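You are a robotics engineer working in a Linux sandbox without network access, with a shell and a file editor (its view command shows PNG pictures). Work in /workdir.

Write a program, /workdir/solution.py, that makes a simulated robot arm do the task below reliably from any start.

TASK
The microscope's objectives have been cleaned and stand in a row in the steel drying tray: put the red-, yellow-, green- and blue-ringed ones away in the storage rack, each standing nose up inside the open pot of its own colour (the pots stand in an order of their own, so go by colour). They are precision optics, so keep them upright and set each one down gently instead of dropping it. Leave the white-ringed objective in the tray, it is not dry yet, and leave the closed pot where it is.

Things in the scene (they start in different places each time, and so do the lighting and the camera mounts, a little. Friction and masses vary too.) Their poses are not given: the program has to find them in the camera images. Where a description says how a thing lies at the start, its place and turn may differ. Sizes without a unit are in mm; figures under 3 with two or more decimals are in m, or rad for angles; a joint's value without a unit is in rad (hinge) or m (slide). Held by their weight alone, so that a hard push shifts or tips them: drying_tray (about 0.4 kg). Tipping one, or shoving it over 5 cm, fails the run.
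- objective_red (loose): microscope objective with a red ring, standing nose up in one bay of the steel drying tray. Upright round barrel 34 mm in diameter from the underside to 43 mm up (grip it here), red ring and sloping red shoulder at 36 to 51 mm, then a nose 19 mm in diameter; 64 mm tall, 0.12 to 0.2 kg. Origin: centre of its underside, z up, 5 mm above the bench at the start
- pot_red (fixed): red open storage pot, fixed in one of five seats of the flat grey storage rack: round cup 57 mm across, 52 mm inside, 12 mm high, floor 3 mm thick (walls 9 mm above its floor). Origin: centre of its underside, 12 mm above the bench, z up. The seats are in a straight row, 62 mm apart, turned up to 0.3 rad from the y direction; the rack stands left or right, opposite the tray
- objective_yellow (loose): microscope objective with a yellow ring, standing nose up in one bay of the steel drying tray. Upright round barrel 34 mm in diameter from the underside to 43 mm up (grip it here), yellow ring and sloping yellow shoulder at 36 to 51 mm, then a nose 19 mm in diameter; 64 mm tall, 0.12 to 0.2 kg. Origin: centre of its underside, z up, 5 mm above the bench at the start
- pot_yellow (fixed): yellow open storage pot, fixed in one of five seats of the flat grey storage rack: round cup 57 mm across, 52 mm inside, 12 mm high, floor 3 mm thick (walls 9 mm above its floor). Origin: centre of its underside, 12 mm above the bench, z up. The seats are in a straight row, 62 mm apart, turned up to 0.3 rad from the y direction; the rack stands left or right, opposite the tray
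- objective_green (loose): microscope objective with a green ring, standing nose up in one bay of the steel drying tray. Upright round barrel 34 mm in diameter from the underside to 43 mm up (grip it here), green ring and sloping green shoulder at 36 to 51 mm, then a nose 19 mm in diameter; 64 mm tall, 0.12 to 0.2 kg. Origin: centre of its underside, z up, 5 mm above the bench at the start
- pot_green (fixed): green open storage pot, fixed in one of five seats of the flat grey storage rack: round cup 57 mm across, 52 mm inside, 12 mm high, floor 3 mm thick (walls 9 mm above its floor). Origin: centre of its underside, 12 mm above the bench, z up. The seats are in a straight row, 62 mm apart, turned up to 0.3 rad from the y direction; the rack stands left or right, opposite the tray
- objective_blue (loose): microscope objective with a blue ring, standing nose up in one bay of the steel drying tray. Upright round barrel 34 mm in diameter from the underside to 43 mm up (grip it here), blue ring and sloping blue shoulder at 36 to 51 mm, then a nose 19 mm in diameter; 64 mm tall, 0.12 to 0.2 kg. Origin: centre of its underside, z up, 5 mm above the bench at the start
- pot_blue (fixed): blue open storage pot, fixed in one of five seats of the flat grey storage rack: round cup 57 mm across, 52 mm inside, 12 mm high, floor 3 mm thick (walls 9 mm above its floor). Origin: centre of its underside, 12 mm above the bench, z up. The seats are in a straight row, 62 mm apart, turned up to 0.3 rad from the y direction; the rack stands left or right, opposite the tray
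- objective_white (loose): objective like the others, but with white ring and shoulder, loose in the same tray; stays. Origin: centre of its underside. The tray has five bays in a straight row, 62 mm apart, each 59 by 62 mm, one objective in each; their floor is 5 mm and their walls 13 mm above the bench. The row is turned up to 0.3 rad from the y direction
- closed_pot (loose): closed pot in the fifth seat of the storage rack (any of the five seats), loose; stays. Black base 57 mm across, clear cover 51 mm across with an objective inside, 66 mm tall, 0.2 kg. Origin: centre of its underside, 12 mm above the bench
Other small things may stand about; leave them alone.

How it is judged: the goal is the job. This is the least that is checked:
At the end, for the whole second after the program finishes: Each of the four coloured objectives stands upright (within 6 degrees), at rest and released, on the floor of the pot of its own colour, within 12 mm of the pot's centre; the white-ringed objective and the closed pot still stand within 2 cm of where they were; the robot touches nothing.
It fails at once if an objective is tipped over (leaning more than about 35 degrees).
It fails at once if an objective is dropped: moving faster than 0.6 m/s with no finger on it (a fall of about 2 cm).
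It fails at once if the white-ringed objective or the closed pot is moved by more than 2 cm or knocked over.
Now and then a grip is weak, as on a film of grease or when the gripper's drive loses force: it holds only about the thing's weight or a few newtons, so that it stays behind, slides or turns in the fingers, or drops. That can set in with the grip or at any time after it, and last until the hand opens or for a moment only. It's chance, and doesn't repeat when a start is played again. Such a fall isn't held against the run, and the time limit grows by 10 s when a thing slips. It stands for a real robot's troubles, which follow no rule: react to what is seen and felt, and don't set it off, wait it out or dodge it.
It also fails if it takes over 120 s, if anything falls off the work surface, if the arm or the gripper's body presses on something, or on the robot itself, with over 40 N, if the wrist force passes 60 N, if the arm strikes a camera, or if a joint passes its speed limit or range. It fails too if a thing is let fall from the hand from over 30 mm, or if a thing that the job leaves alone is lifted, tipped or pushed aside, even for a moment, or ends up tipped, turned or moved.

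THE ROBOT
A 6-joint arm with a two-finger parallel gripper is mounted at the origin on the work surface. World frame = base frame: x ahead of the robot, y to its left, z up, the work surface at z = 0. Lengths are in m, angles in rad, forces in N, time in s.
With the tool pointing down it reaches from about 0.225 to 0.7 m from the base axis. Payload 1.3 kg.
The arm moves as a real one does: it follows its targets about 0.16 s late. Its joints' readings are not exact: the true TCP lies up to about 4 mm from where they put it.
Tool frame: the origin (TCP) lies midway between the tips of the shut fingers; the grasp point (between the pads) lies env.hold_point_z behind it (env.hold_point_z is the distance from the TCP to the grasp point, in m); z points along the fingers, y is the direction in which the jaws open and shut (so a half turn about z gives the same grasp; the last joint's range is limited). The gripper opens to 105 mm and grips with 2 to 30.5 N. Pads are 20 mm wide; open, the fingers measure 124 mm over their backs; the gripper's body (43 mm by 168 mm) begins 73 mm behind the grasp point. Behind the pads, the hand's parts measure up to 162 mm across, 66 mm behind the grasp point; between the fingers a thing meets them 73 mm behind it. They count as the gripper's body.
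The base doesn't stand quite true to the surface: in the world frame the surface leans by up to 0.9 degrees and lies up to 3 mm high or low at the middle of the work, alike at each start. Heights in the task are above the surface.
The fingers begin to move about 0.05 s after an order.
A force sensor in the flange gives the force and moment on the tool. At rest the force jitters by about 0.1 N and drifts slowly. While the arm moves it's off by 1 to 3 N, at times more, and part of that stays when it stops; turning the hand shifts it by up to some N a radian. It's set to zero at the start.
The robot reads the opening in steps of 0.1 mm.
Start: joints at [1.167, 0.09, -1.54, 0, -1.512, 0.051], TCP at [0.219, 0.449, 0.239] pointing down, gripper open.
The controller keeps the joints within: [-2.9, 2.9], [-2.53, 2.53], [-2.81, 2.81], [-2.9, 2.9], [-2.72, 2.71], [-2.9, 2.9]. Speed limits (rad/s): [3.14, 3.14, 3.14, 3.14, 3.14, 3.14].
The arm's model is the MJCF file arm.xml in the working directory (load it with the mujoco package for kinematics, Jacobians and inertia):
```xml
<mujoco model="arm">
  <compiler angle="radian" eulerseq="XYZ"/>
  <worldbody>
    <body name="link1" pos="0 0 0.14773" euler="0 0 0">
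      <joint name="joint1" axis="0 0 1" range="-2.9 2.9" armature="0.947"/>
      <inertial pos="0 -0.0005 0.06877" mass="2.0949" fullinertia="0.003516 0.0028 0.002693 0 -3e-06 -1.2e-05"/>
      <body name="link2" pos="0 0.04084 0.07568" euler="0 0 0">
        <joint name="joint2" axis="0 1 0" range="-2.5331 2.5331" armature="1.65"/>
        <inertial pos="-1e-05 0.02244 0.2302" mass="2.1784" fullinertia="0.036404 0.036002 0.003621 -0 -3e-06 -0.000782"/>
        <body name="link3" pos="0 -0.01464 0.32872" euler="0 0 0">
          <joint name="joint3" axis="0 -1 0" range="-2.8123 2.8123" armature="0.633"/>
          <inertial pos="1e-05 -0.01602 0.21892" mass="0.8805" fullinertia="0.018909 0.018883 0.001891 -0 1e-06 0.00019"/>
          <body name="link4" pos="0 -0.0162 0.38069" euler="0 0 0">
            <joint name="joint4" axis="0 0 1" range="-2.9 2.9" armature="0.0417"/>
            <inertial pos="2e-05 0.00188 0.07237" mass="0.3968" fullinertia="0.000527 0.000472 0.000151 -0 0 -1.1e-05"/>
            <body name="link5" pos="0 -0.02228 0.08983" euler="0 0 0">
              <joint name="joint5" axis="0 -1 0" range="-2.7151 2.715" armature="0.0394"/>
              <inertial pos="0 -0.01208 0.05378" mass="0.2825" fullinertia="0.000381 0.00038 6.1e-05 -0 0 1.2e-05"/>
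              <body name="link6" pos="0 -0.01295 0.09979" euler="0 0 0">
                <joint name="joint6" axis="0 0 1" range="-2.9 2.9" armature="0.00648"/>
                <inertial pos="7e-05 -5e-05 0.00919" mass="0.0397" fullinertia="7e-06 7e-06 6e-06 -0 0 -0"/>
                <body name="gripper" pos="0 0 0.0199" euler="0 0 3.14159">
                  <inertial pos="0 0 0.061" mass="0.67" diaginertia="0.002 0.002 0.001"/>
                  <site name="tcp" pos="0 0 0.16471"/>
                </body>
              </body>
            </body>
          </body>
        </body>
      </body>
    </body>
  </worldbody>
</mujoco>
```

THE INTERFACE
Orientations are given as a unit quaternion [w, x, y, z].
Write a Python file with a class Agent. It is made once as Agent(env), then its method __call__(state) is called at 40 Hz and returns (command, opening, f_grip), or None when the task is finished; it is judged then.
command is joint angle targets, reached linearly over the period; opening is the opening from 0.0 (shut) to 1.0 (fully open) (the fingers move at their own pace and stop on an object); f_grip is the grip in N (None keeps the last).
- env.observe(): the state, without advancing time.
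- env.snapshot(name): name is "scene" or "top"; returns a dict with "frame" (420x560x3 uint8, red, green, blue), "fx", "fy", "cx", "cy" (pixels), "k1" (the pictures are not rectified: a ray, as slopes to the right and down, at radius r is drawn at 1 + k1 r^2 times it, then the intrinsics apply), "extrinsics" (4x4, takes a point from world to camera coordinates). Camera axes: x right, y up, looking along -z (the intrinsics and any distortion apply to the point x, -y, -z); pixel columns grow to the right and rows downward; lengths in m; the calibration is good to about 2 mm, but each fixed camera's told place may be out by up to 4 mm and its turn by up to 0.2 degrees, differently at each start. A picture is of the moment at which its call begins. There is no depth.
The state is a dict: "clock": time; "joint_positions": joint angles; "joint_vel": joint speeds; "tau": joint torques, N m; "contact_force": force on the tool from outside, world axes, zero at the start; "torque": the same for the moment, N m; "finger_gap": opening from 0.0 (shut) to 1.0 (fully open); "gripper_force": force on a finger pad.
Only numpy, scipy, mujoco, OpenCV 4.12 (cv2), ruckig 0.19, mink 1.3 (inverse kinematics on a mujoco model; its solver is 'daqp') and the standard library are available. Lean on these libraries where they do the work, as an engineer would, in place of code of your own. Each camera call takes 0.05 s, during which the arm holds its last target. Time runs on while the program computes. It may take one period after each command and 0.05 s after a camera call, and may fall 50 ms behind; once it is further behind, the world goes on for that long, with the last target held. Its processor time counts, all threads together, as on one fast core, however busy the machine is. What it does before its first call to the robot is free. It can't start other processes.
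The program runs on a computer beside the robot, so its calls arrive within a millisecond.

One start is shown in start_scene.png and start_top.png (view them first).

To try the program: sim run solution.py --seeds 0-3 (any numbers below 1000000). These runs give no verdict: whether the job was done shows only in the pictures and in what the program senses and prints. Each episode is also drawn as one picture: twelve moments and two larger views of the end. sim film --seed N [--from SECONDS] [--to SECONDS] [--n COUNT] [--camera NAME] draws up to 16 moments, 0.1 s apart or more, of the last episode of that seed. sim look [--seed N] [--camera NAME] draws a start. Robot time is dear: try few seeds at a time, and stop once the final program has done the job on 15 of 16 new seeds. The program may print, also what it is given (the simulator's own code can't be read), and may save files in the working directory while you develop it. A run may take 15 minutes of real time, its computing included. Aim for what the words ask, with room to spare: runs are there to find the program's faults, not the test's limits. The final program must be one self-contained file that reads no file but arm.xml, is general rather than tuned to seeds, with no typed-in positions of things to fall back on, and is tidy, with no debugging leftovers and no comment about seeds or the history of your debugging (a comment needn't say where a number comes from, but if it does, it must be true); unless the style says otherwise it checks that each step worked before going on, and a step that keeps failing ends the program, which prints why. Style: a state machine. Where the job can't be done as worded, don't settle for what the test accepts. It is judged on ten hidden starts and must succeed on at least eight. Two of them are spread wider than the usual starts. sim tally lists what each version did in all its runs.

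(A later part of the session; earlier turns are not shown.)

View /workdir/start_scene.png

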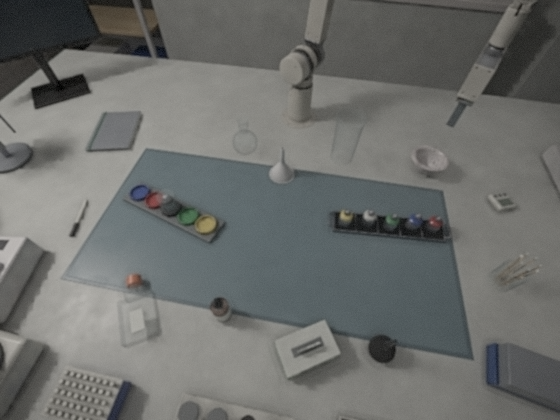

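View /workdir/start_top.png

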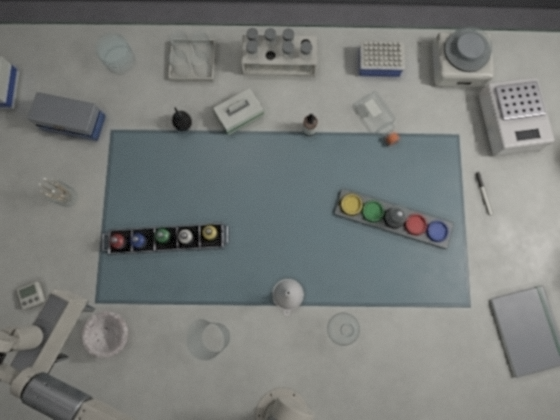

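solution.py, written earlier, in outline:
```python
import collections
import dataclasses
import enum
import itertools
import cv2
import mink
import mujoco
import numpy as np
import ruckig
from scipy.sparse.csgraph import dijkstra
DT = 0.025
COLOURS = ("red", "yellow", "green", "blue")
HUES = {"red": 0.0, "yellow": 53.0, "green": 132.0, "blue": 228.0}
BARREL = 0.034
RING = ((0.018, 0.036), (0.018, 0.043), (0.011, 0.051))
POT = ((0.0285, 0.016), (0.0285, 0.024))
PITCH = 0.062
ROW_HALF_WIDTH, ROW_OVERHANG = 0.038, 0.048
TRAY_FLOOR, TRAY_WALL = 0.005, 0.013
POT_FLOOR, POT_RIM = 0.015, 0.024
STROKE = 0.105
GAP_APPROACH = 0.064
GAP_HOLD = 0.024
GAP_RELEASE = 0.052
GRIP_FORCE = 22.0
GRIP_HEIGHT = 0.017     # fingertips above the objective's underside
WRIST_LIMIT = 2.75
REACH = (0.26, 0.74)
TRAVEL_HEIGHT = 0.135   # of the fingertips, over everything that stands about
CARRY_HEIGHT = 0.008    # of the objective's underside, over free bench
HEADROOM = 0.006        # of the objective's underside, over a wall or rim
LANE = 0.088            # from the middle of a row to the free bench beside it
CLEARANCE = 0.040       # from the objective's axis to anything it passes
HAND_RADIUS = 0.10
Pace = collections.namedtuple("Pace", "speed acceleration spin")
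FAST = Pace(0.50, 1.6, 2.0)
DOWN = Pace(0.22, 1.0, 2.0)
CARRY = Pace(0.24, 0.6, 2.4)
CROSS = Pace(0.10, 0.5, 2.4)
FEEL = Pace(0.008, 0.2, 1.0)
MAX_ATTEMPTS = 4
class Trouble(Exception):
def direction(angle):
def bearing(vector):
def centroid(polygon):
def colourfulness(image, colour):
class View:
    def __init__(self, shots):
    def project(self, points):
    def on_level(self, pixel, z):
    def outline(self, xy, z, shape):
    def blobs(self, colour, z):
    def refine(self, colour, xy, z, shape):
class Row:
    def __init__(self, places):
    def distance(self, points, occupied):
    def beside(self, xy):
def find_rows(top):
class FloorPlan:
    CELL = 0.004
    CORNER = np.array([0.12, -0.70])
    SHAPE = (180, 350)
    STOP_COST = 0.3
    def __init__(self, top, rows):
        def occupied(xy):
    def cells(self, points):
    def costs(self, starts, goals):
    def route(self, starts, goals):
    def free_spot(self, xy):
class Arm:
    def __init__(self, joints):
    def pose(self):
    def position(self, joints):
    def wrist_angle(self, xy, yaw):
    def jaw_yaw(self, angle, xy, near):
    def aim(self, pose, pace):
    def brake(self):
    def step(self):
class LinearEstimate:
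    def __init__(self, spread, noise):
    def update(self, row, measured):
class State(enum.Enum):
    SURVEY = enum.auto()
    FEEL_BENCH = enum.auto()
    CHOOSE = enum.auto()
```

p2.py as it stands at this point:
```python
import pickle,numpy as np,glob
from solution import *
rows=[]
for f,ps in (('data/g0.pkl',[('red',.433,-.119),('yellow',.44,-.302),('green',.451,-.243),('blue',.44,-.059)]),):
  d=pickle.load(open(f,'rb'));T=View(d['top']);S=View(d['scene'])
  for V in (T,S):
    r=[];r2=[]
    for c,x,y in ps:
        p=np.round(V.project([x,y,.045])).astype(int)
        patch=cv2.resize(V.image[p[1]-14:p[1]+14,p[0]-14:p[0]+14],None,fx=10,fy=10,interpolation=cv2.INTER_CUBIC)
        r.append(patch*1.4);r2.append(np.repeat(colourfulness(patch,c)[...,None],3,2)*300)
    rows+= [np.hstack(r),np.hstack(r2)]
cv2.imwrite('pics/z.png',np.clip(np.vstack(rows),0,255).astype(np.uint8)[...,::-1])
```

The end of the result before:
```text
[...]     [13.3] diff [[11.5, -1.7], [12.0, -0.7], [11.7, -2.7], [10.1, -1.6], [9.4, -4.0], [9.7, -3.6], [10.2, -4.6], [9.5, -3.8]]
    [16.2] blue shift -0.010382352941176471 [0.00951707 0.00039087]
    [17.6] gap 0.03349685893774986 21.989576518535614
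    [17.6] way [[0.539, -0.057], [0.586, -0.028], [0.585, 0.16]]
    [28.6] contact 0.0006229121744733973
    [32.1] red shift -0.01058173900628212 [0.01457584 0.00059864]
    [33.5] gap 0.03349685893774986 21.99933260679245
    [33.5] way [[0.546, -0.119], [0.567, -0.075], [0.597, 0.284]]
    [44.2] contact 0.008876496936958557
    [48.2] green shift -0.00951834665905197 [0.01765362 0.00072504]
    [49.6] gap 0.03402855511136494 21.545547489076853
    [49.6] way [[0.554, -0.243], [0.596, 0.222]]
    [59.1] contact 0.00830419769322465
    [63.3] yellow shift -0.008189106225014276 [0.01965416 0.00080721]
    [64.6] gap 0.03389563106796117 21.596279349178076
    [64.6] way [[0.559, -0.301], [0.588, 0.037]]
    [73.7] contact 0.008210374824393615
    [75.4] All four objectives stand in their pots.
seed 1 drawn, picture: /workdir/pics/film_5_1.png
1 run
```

```bash
cd /workdir; python -c "import matplotlib" ; cat > pl.py <<'E'
import pickle,sys,numpy as np,cv2
def load(f):
    rows=[]
    with open(f,'rb') as h:
        while True:
            try: rows.append(pickle.load(h))
            except Exception: break
    return rows
def plot(rows,t0,t1,out='pics/z.png'):
    R=[r for r in rows if t0<=r['clock']<=t1];t=np.array([r['clock'] for r in R])
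    g=lambda k:np.array([r[k] for r in R],float)
    P=[('force',g('contact_force')),('torque',g('torque')),('xy',g('tcp')[:,:2]),('z',np.c_[g('tcp')[:,2],g('pose')[:,2]].clip(0,.07)*1e3),('yaw',g('pose')[:,3:]),('gap',np.c_[g('finger_gap')*105,g('gap_order')*1e3]),('pad',g('gripper_force')[:,None])]
    W=1500;ims=[]
    for n,Y in P:
        H=300 if n=='force' else 170 if n in('torque','z') else 110
        im=np.full((H,W,3),255,np.uint8);lo,hi=Y.min(),Y.max()+1e-9
        X=lambda v:(60+(v-t0)/(t1-t0)*(W-70))
        for s in np.arange(np.ceil(t0),t1,1):
            cv2.line(im,(int(X(s)),0),(int(X(s)),H),(225,225,225));cv2.putText(im,f'{s:.0f}',(int(X(s)),H-2),0,.35,(0,0,0))
        for v in np.linspace(lo,hi,5):
            y=int(H-10-(v-lo)/(hi-lo)*(H-20));cv2.line(im,(60,y),(W,y),(225,225,225));cv2.putText(im,f'{v:.3g}',(0,y+3),0,.4,(0,0,0))
        for k in range(Y.shape[1]):
            cv2.polylines(im,[np.c_[X(t),H-10-(Y[:,k]-lo)/(hi-lo)*(H-20)].astype(np.int32)],False,[(0,0,220),(0,160,0),(220,0,0)][k])
        cv2.putText(im,n,(70,14),0,.5,(0,0,0))
        if n=='force':
            for i in range(1,len(R)):
                if R[i]['state']!=R[i-1]['state']: cv2.putText(im,'|'+R[i]['state'],(int(X(t[i])),30),0,.4,(0,0,0))
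        ims.append(im)
    cv2.imwrite(out,np.vstack(ims))
if __name__=='__main__': plot(load(sys.argv[1]),float(sys.argv[2]),float(sys.argv[3]),*sys.argv[4:])
E
python pl.py data/r*3619.pkl.rows 12 34
```

View /workdir/pics/z.png

View /workdir/pics/film_5_1.png

```text
Traceback (most recent call last):
  File "<string>", line 1, in <module>
    import matplotlib
ModuleNotFoundError: No module named 'matplotlib'
```

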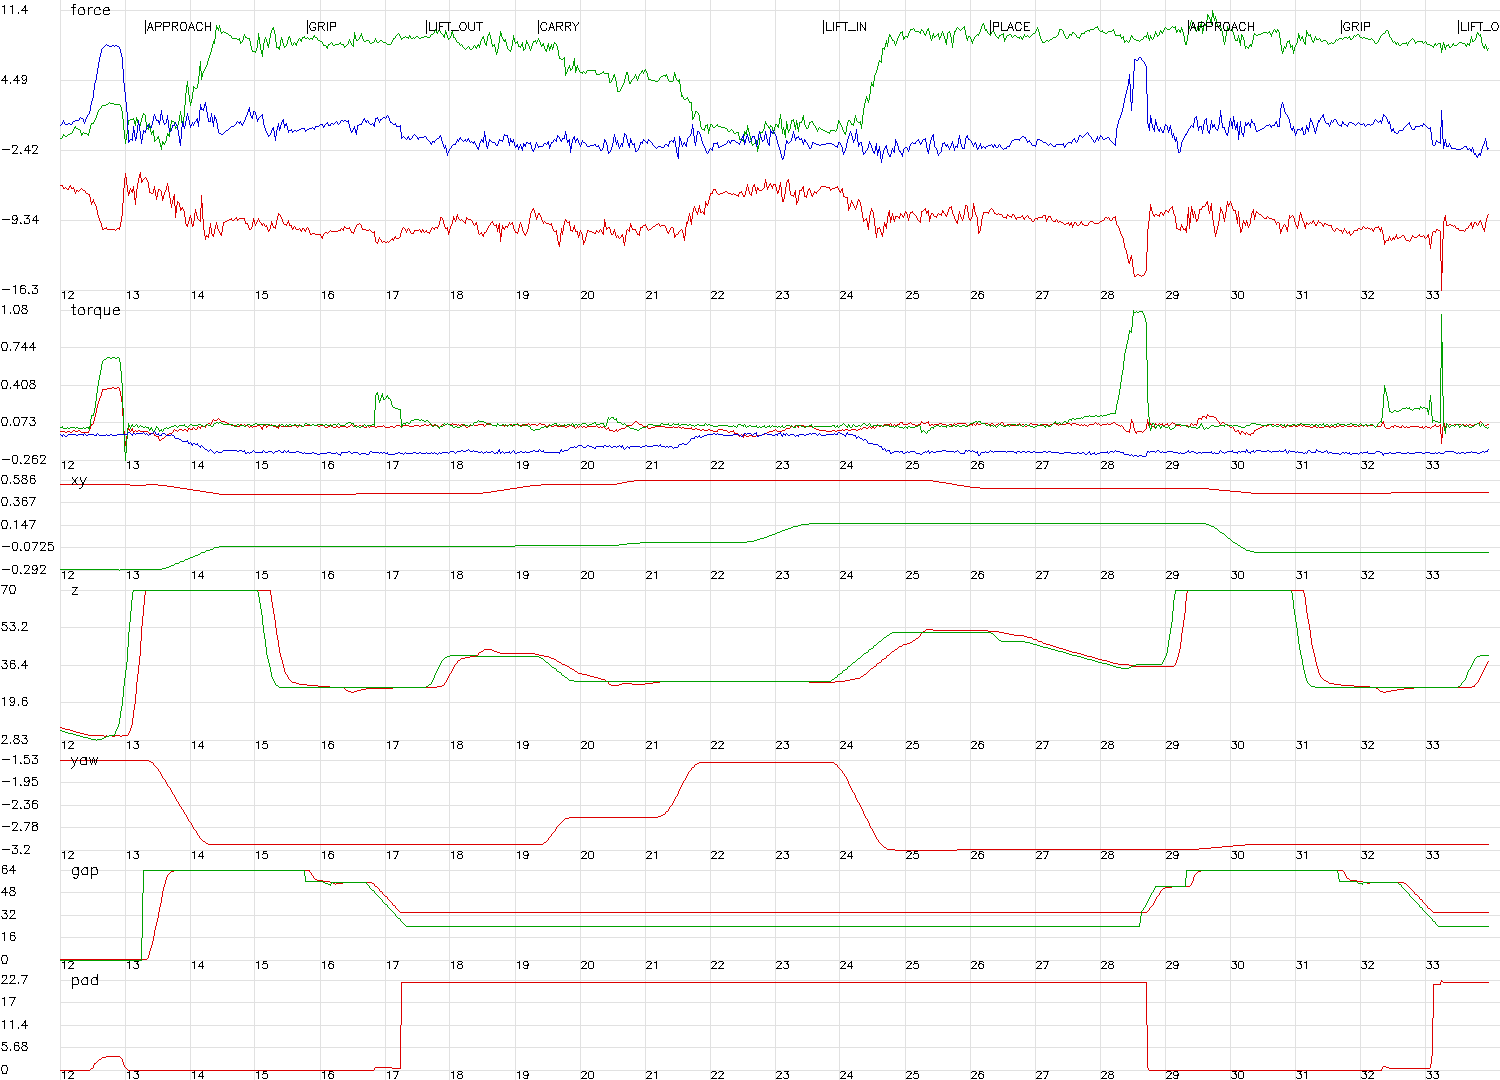

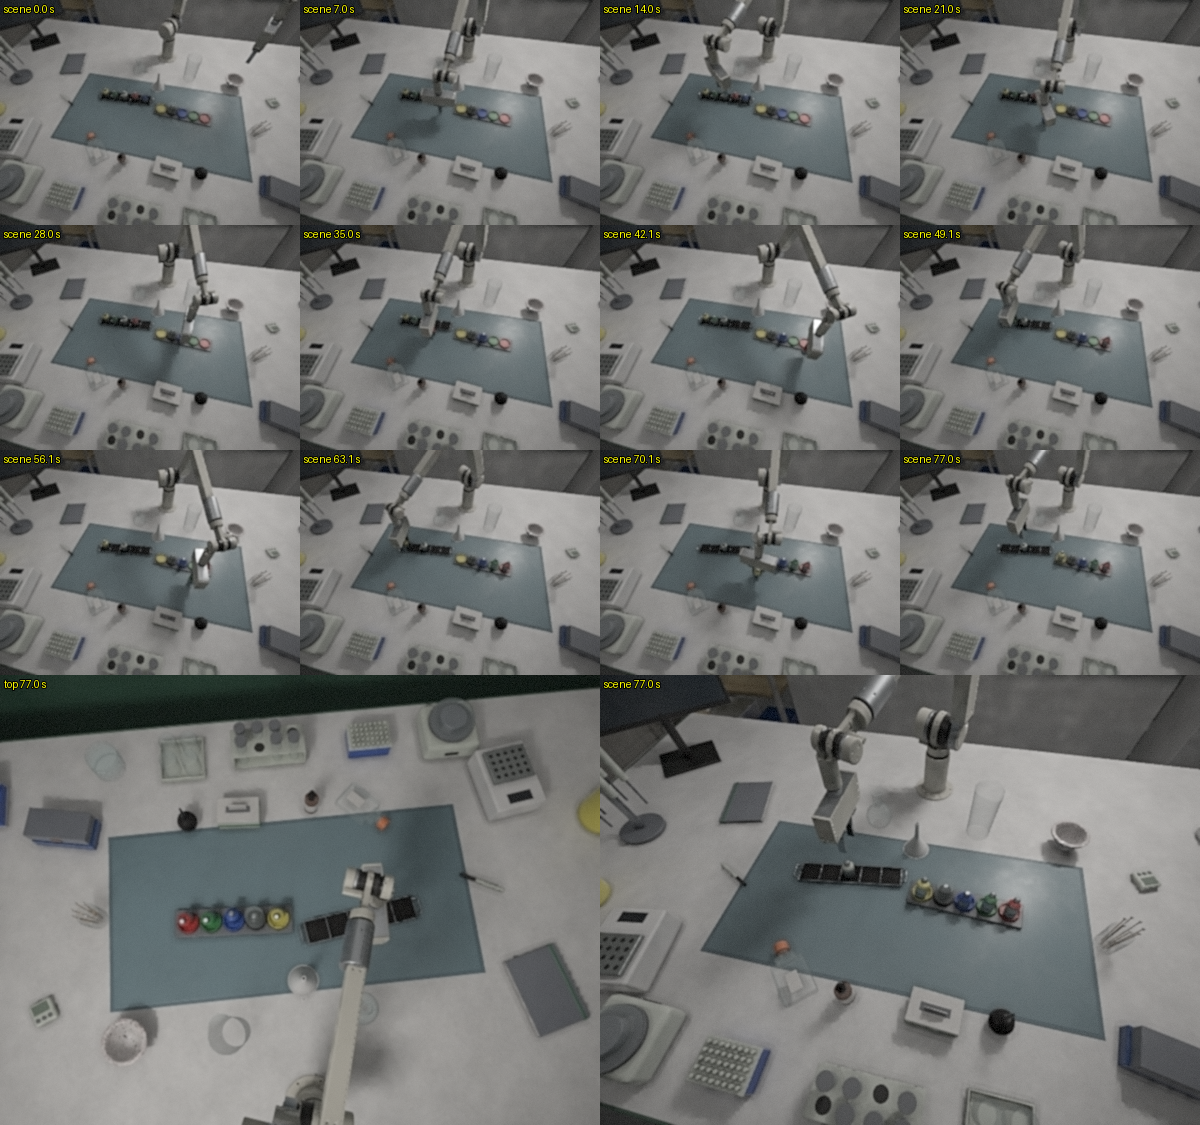

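```bash
cd /workdir; python pl.py data/r*3619.pkl.rows 47 59.3; cat > sh.py <<'E'
import pickle,sys,numpy as np,cv2
from solution import *
L=pickle.load(open(sys.argv[1],'rb'));rows=L['rows']
tiles=[]
for i,n,s in L['shots']:
    r=rows[min(i,len(rows)-1)]
    if r['state']=='CARRY' and n=='scene':
        V=View([s]);p=np.round(V.project(r['tcp']+[0,0,.02])).astype(int)
        t=cv2.resize(V.image[p[1]-25:p[1]+25,p[0]-25:p[0]+25],None,fx=4,fy=4,interpolation=cv2.INTER_CUBIC)*1.3
        cv2.putText(t,f"{r['clock']:.1f}",(2,12),0,.5,(255,255,0));tiles.append(t)
while len(tiles)%7: tiles.append(tiles[0]*0)
out=[np.hstack(tiles[i:i+7]) for i in range(0,len(tiles),7)]
c=np.mean(list(L['info']['rough'][1].values()),0);e=[]
for n in('top','scene'):
    V=View([s for i,m,s in L['shots'] if m==n][-2:]);p=np.round(V.project([*c,.03])).astype(int)
    out.append(cv2.resize(V.image[p[1]-25:p[1]+25,p[0]-70:p[0]+70],None,fx=10,fy=8,interpolation=cv2.INTER_CUBIC)*1.3)
cv2.imwrite('pics/z2.png',np.vstack(out).clip(0,255).astype(np.uint8)[...,::-1])
E
python sh.py data/r*3619.pkl
```

View /workdir/pics/z.png

View /workdir/pics/z2.png

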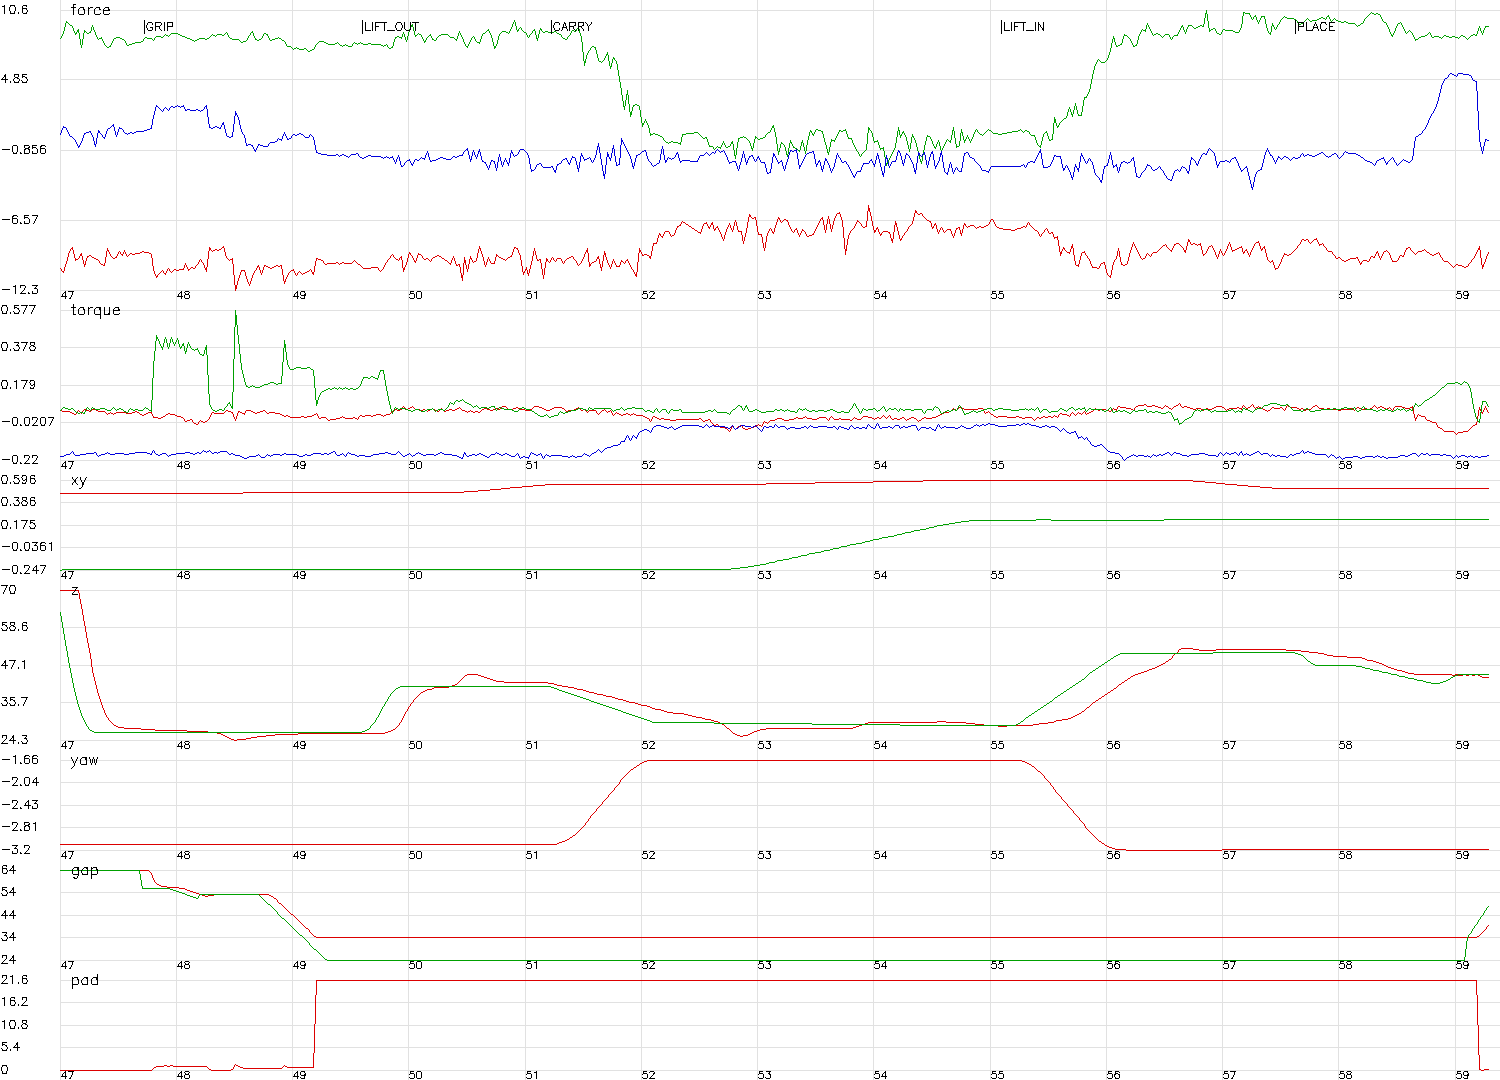

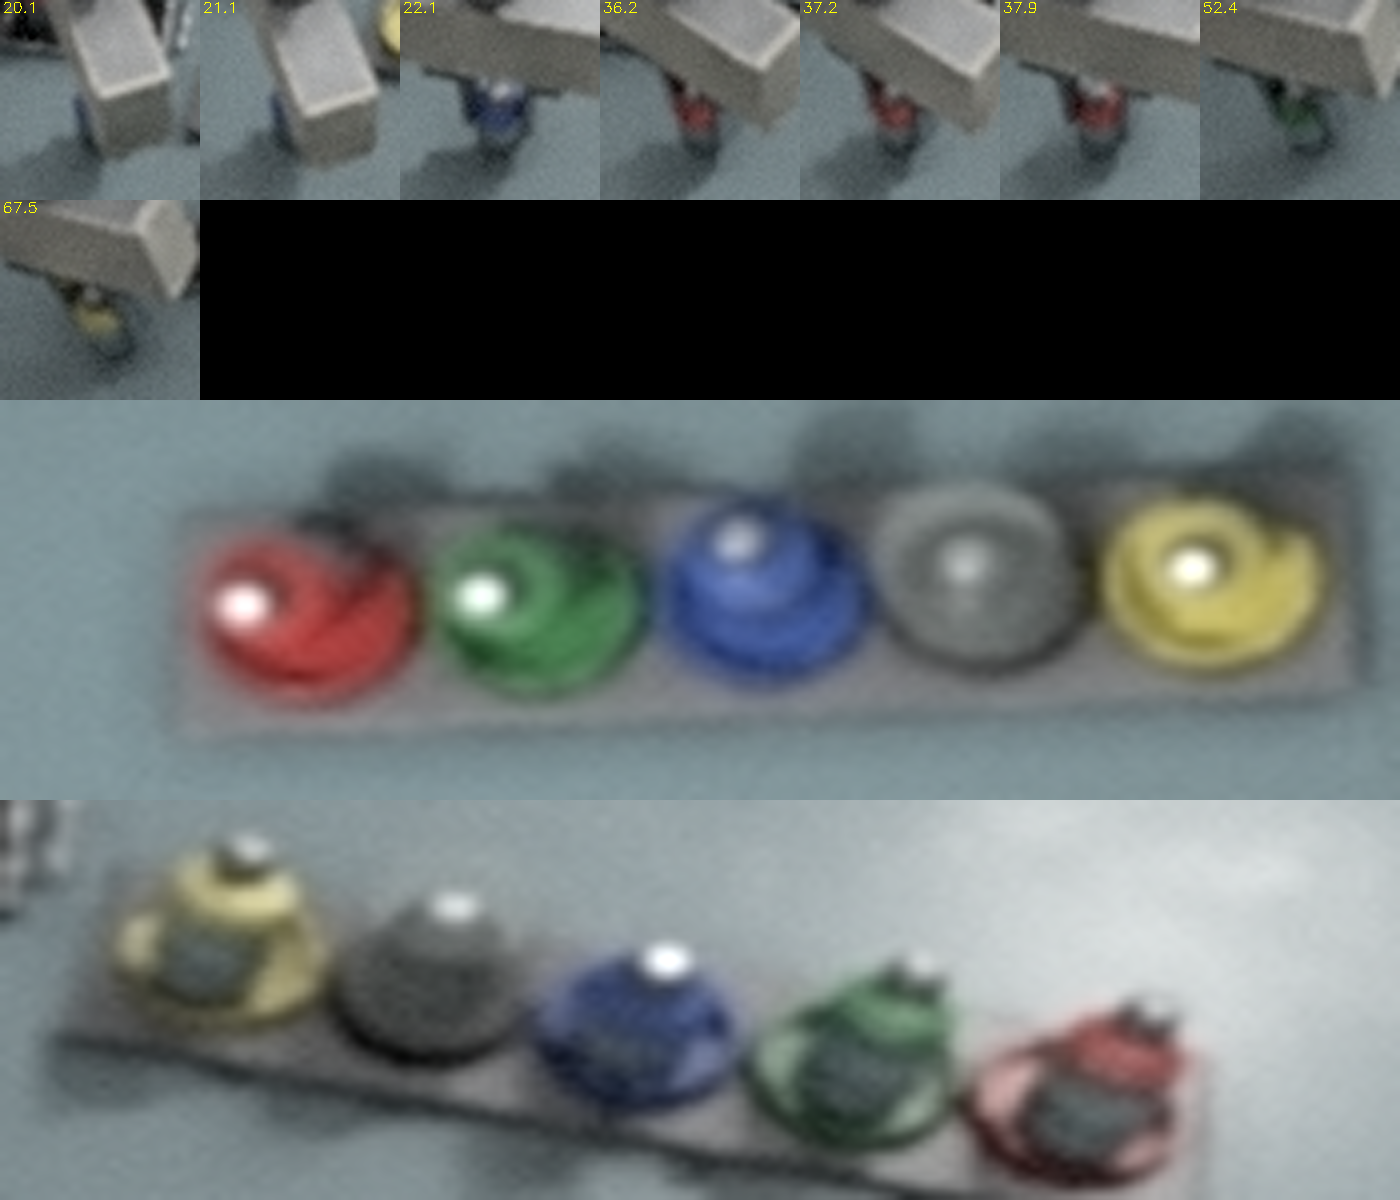

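```bash
cd /workdir; cp data/r*3619.pkl data/lean.pk; cat > q.py <<'E'
import glob,numpy as np
from pl import load
np.set_printoptions(precision=3,suppress=True,linewidth=200)
R=load(glob.glob('data/r*3619.pkl.rows')[0])
for i in range(1,len(R)):
    if R[i]['state']!=R[i-1]['state']: print(f"{R[i]['clock']:.1f}",R[i]['state'],(R[i]['tcp']-R[i]['pose'][:3])*1e3,R[i]['torque'])
for r in R:
    if 16.7<r['clock']<17.0 or 27.9<r['clock']<28.7: print(f"{r['clock']:.3f}",r['gripper_force'],r['finger_gap']*105,r['gap_order'],r['torque'],r['contact_force'],(r['tcp']-r['pose'][:3])*1e3)
print(max(r['gripper_force'] for r in R if r['state']=='APPROACH'))
E
python q.py
cat > chk.py <<'E'
import pickle,time
from solution import *
np.set_printoptions(precision=1,suppress=True,linewidth=200)
LAYERS=((((0.017,0.0),(0.017,0.036)),0),(RING,1),(((0.0095,0.051),(0.0095,0.064)),0))
def outline(V,base,shape,lean=(0,0)):
    rim = np.vstack([direction(np.linspace(0, 2 * np.pi, 24, endpoint=False)), np.zeros(24)]).T
    pts=np.vstack([r*rim+[0,0,h] for r,h in shape])@cv2.Rodrigues(np.array([-lean[1],lean[0],0.]))[0].T+base
    return cv2.convexHull(V.project(pts).astype(np.float32))[:,0]
def scores(V,c,pot,z,poses):
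    w=V.outline(pot,z,((.036,.012),(.036,.07)));lo=np.floor(w.min(0)).astype(int);hi=np.ceil(w.max(0)).astype(int)
    seen=colourfulness(V.image[lo[1]:hi[1],lo[0]:hi[0]],c);out=[]
    for p in poses:
        cv=np.zeros(np.array(seen.shape)*4,np.float32)
        def fill(o,v): cv2.fillConvexPoly(cv,np.round((o-lo+.5)*4-.5).astype(np.int32),v)
        fill(V.outline(pot,z,POT),1)
        if p:
            for sh,v in LAYERS: fill(outline(V,[*(pot+p[0]),z+p[1]],sh,p[2]),v)
        m=cv2.GaussianBlur(cv2.resize(cv,seen.shape[::-1],interpolation=cv2.INTER_AREA),(0,0),1.3)
        out.append(np.corrcoef(m.ravel(),seen.ravel())[0,1])
    return np.array(out)
import sys
L=pickle.load(open(sys.argv[1],'rb'))
V0=[View([s for i,m,s in L['shots'] if m==n][:3]) for n in('top','scene')]
V1=[View([s for i,m,s in L['shots'] if m==n][-2:]) for n in('top','scene')]
g=np.arange(-9,9.1,3)*1e-3
up=[(np.array([x,y]),.015,(0,0)) for x in g for y in g if np.hypot(x,y)<.0096]
ln=[(r*direction(a),.015+.017*np.sin(t),-t*direction(a)) for a in np.arange(12)*np.pi/6 for r,t in((.012,.3),(.019,.4))]
for c in COLOURS:
  for V in (V1,V0):
    S=[];t=time.time()
    for k in (0,1):
        pot=V0[k].refine(c,L['info']['rough'][1][c],.004,POT);S.append(scores(V[k],c,pot,.004,[None]+up+ln))
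    s=S[0]+S[1];u=s[1:1+len(up)];l=s[1+len(up):]
    print(c,'empty %.3f up %.3f lean %.3f'%(s[0],u.max(),l.max()),up[u.argmax()][0]*1e3,ln[l.argmax()][0]*1e3,'top %.3f scene %.3f'%(S[0].max(),S[1].max()),round(time.time()-t,3))
E
python chk.py data/lean.pk
```

```text
13.3 APPROACH [ -3.574   1.704 -65.199] [-0.006  0.028 -0.02 ]
15.8 GRIP [ 0.562 -0.149  0.98 ] [ 0.046  0.06  -0.208]
17.6 LIFT_OUT [-0.285  0.061 -0.196] [ 0.056  0.082 -0.203]
19.3 CARRY [-3.115 -0.073  0.916] [ 0.046  0.008 -0.185]
23.7 LIFT_IN [-0.088 -0.592 -0.131] [ 0.002  0.039 -0.039]
26.3 PLACE [0.83  0.144 0.635] [ 0.051  0.053 -0.194]
29.3 APPROACH [ -3.25   -0.961 -56.535] [ 0.043  0.037 -0.194]
31.7 GRIP [ 0.528 -0.064  0.964] [ 0.042  0.053 -0.209]
33.5 LIFT_OUT [-0.293  0.141 -0.157] [ 0.056  0.053 -0.2  ]
35.2 CARRY [-2.788 -0.243  0.92 ] [ 0.053  0.016 -0.193]
40.2 LIFT_IN [-0.307 -0.405 -0.193] [-0.002  0.039 -0.047]
42.8 PLACE [0.79  0.263 0.679] [ 0.056  0.053 -0.201]
44.9 APPROACH [ -3.461  -2.075 -54.064] [ 0.031  0.038 -0.19 ]
47.7 GRIP [ 0.615 -0.272  0.894] [ 0.018  0.045 -0.182]
49.6 LIFT_OUT [-0.309  0.317 -0.403] [ 0.016  0.177 -0.195]
51.2 CARRY [-3.35  -0.22   1.073] [ 0.046  0.006 -0.203]
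55.1 LIFT_IN [-0.333 -0.736 -0.161] [ 0.009  0.052 -0.039]
57.6 PLACE [0.842 0.178 0.681] [ 0.058  0.043 -0.196]
59.8 APPROACH [ -3.918  -1.705 -54.237] [ 0.072  0.096 -0.197]
62.7 GRIP [ 0.592 -0.236  0.865] [ 0.041  0.051 -0.175]
64.6 LIFT_OUT [-0.137  0.113 -0.295] [ 0.001  0.07  -0.199]
66.4 CARRY [-2.662 -0.199  0.976] [ 0.035  0.009 -0.199]
69.7 LIFT_IN [-0.341 -0.448  0.052] [-0.006  0.044 -0.06 ]
72.2 PLACE [0.881 0.094 0.63 ] [ 0.046  0.056 -0.194]
74.4 CHECK [ -4.363  -0.589 -53.802] [ 0.034  0.105 -0.194]
75.4 DONE [ 1.458  1.859 -0.222] [ 0.015  0.05  -0.193]
16.708 0.0 54.76470588235294 0.054764705882352945 [ 0.027  0.038 -0.209] [-10.386   8.357   0.318] [-1.022  0.024 -0.788]
16.733 0.0 54.76470588235294 0.05351470588235294 [ 0.045  0.044 -0.209] [-10.342   8.39    0.479] [-0.824  0.027 -0.716]
16.758 0.0 54.76470588235294 0.05226470588235294 [ 0.03   0.042 -0.202] [-10.301   8.278   0.243] [-0.691  0.016 -0.651]
16.783 0.0 54.76470588235294 0.05101470588235294 [ 0.041  0.044 -0.188] [-10.392   8.056   0.078] [-0.592  0.019 -0.583]
16.808 0.0 54.23300970873786 0.04976470588235294 [ 0.037  0.059 -0.2  ] [-10.534   8.228   0.188] [-0.501  0.022 -0.518]
16.833 2.9462471502483822e-05 53.43546544831525 0.04851470588235294 [ 0.043  0.044 -0.198] [-10.441   8.287  -0.123] [-0.45   0.021 -0.465]
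16.858 0.6745724938809872 52.504997144488875 0.04726470588235294 [ 0.026  0.314 -0.199] [-11.493   8.58    0.659] [-0.671  0.022 -0.458]
16.883 0.7506771013140678 51.308680753854944 0.04601470588235294 [ 0.035  0.343 -0.2  ] [-11.694   8.236   0.779] [-0.835  0.03  -0.488]
16.908 0.5870115011930466 50.24528840662479 0.044764705882352936 [ 0.036  0.255 -0.2  ] [-11.033   8.253   0.258] [-0.818  0.041 -0.464]
16.933 0.6402532383799553 49.04897201599086 0.043514705882352935 [ 0.035  0.279 -0.196] [-11.242   8.398   0.554] [-0.808  0.043 -0.456]
16.958 0.7148421183228493 47.852655625356945 0.04226470588235293 [ 0.037  0.328 -0.203] [-11.531   8.276   0.671] [-0.839  0.04  -0.468]
16.983 0.6254855543375015 46.523415191319245 0.04101470588235293 [ 0.045  0.278 -0.196] [-11.491   8.156   0.785] [-0.799  0.041 -0.448]
27.908 21.9907808303833 33.49685893774986 0.024 [ 0.063  0.123 -0.196] [-9.644  9.54  -1.685] [-0.111  0.073  1.346]
27.933 21.99079781770706 33.49685893774986 0.024 [ 0.07   0.133 -0.211] [-9.705  9.688 -1.538] [-0.113  0.06   1.342]
27.958 21.99088454246521 33.49685893774986 0.024 [ 0.054  0.129 -0.202] [-9.701  9.738 -1.127] [-0.114  0.056  1.334]
27.983 21.99079066514969 33.49685893774986 0.024 [ 0.067  0.129 -0.2  ] [-9.645  9.494 -1.484] [-0.096  0.08   1.361]
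28.008 21.990893483161926 33.49685893774986 0.024 [ 0.05   0.139 -0.198] [-9.436  9.237 -1.007] [-0.102  0.073  1.351]
28.033 21.99091225862503 33.49685893774986 0.024 [ 0.051  0.131 -0.199] [-9.356  9.339 -1.152] [-0.111  0.079  1.352]
28.058 21.990825533866882 33.49685893774986 0.024 [ 0.054  0.133 -0.196] [-9.427  9.188 -1.381] [-0.114  0.108  1.342]
28.083 21.990831792354584 33.49685893774986 0.024 [ 0.052  0.137 -0.197] [-9.1    9.131 -1.257] [-0.118  0.107  1.336]
28.108 21.990941762924194 33.49685893774986 0.024 [ 0.064  0.146 -0.189] [-9.187  9.212 -1.198] [-0.109  0.116  1.361]
28.133 21.9909605383873 33.49685893774986 0.024 [ 0.058  0.149 -0.205] [-9.1    9.293 -1.219] [-0.115  0.107  1.339]
28.158 21.990897059440613 33.49685893774986 0.024 [ 0.053  0.155 -0.19 ] [-9.43   9.331 -1.488] [-0.117  0.106  1.354]
28.183 21.99093371629715 33.49685893774986 0.024 [ 0.06  0.15 -0.19] [-9.351  9.278 -1.563] [-0.107  0.11   1.359]
28.208 21.990958750247955 33.49685893774986 0.024 [ 0.07   0.156 -0.197] [-9.134  9.465 -1.753] [-0.119  0.107  1.343]
28.233 21.991050839424133 33.49685893774986 0.024 [ 0.068  0.152 -0.179] [-8.974  8.897 -1.978] [-0.117  0.1    1.351]
28.258 21.989978849887848 33.49685893774986 0.024 [ 0.052  0.213 -0.186] [-9.824  8.926 -0.526] [-0.1    0.118  1.4  ]
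28.283 21.99007898569107 33.49685893774986 0.024 [ 0.049  0.288 -0.189] [-9.941  8.861  0.375] [-0.098  0.133  1.525]
28.308 21.990041434764862 33.49685893774986 0.024 [ 0.034  0.394 -0.194] [-10.589   9.012   0.893] [-0.082  0.121  1.672]
28.333 21.990509033203125 33.49685893774986 0.024 [ 0.043  0.474 -0.199] [-10.804   8.615   1.139] [-0.078  0.143  1.828]
28.358 21.990608274936676 33.49685893774986 0.024 [ 0.029  0.564 -0.2  ] [-11.301   8.8     1.882] [-0.071  0.15   1.889]
28.383 21.99101686477661 33.49685893774986 0.024 [ 0.014  0.673 -0.213] [-11.941   8.188   2.613] [-0.055  0.179  1.838]
28.408 21.99110358953476 33.49685893774986 0.024 [-0.006  0.752 -0.217] [-12.455   8.36    3.291] [-0.047  0.196  1.772]
28.433 21.99063867330551 33.49685893774986 0.024 [-0.009  0.823 -0.216] [-13.399   8.192   4.156] [-0.037  0.208  1.572]
28.458 21.990678906440735 33.49685893774986 0.024 [-0.017  0.897 -0.22 ] [-13.622   8.277   5.063] [-0.026  0.218  1.225]
28.483 22.00128436088562 33.49685893774986 0.024 [ 0.097  0.875 -0.216] [-12.801   8.867   1.453] [-0.06   0.252  0.674]
28.508 21.995081305503845 33.49685893774986 0.024 [ 0.056  1.079 -0.23 ] [-14.328   8.597   4.228] [-0.133  0.243 -0.065]
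28.533 21.99012190103531 33.49685893774986 0.024 [ 0.001  1.054 -0.223] [-14.912   8.498   6.518] [-0.151  0.246 -0.463]
28.558 21.99017822742462 33.49685893774986 0.024 [-0.026  1.065 -0.223] [-14.792   8.392   6.465] [-0.152  0.253 -0.672]
28.583 21.990174651145935 33.49685893774986 0.024 [-0.011  1.058 -0.229] [-14.728   8.391   6.418] [-0.137  0.259 -0.733]
28.608 21.990104019641876 33.49685893774986 0.024 [-0.008  1.063 -0.224] [-14.804   8.325   6.718] [-0.142  0.251 -0.746]
28.633 21.990179121494293 33.49685893774986 0.03349685893774986 [-0.01   1.07  -0.226] [-14.898   8.536   6.594] [-0.148  0.25  -0.74 ]
28.658 21.990146934986115 33.49685893774986 0.0355527635002221 [-0.013  1.064 -0.231] [-14.825   8.46    6.376] [-0.147  0.254 -0.75 ]
28.683 21.989993155002594 33.49685893774986 0.037608668062694334 [-0.002  1.018 -0.229] [-14.689   8.792   6.243] [-0.142  0.239 -0.741]
0.14560104603333457
red empty 1.422 up 1.616 lean 1.814 [-6.  6.] [12.  0.] top 0.938 scene 0.875 0.041
red empty 1.976 up 1.639 lean 1.707 [9. 0.] [-16.5   9.5] top 0.988 scene 0.989 0.034
yellow empty 1.555 up 1.702 lean 1.881 [-3. -3.] [10.4 -6. ] top 0.964 scene 0.917 0.032
yellow empty 1.976 up 1.677 lean 1.671 [9. 3.] [-19.   0.] top 0.988 scene 0.987 0.034
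green empty 1.508 up 1.655 lean 1.772 [-6.  6.] [12.  0.] top 0.937 scene 0.846 0.033
green empty 1.945 up 1.597 lean 1.691 [ 3. -9.] [-9.5 16.5] top 0.971 scene 0.974 0.033
blue empty 1.873 up 1.878 lean 1.663 [ 6. -3.] [16.5 -9.5] top 0.956 scene 0.949 0.034
blue empty 1.970 up 1.662 lean 1.694 [9. 3.] [-16.5   9.5] top 0.985 scene 0.985 0.033
```

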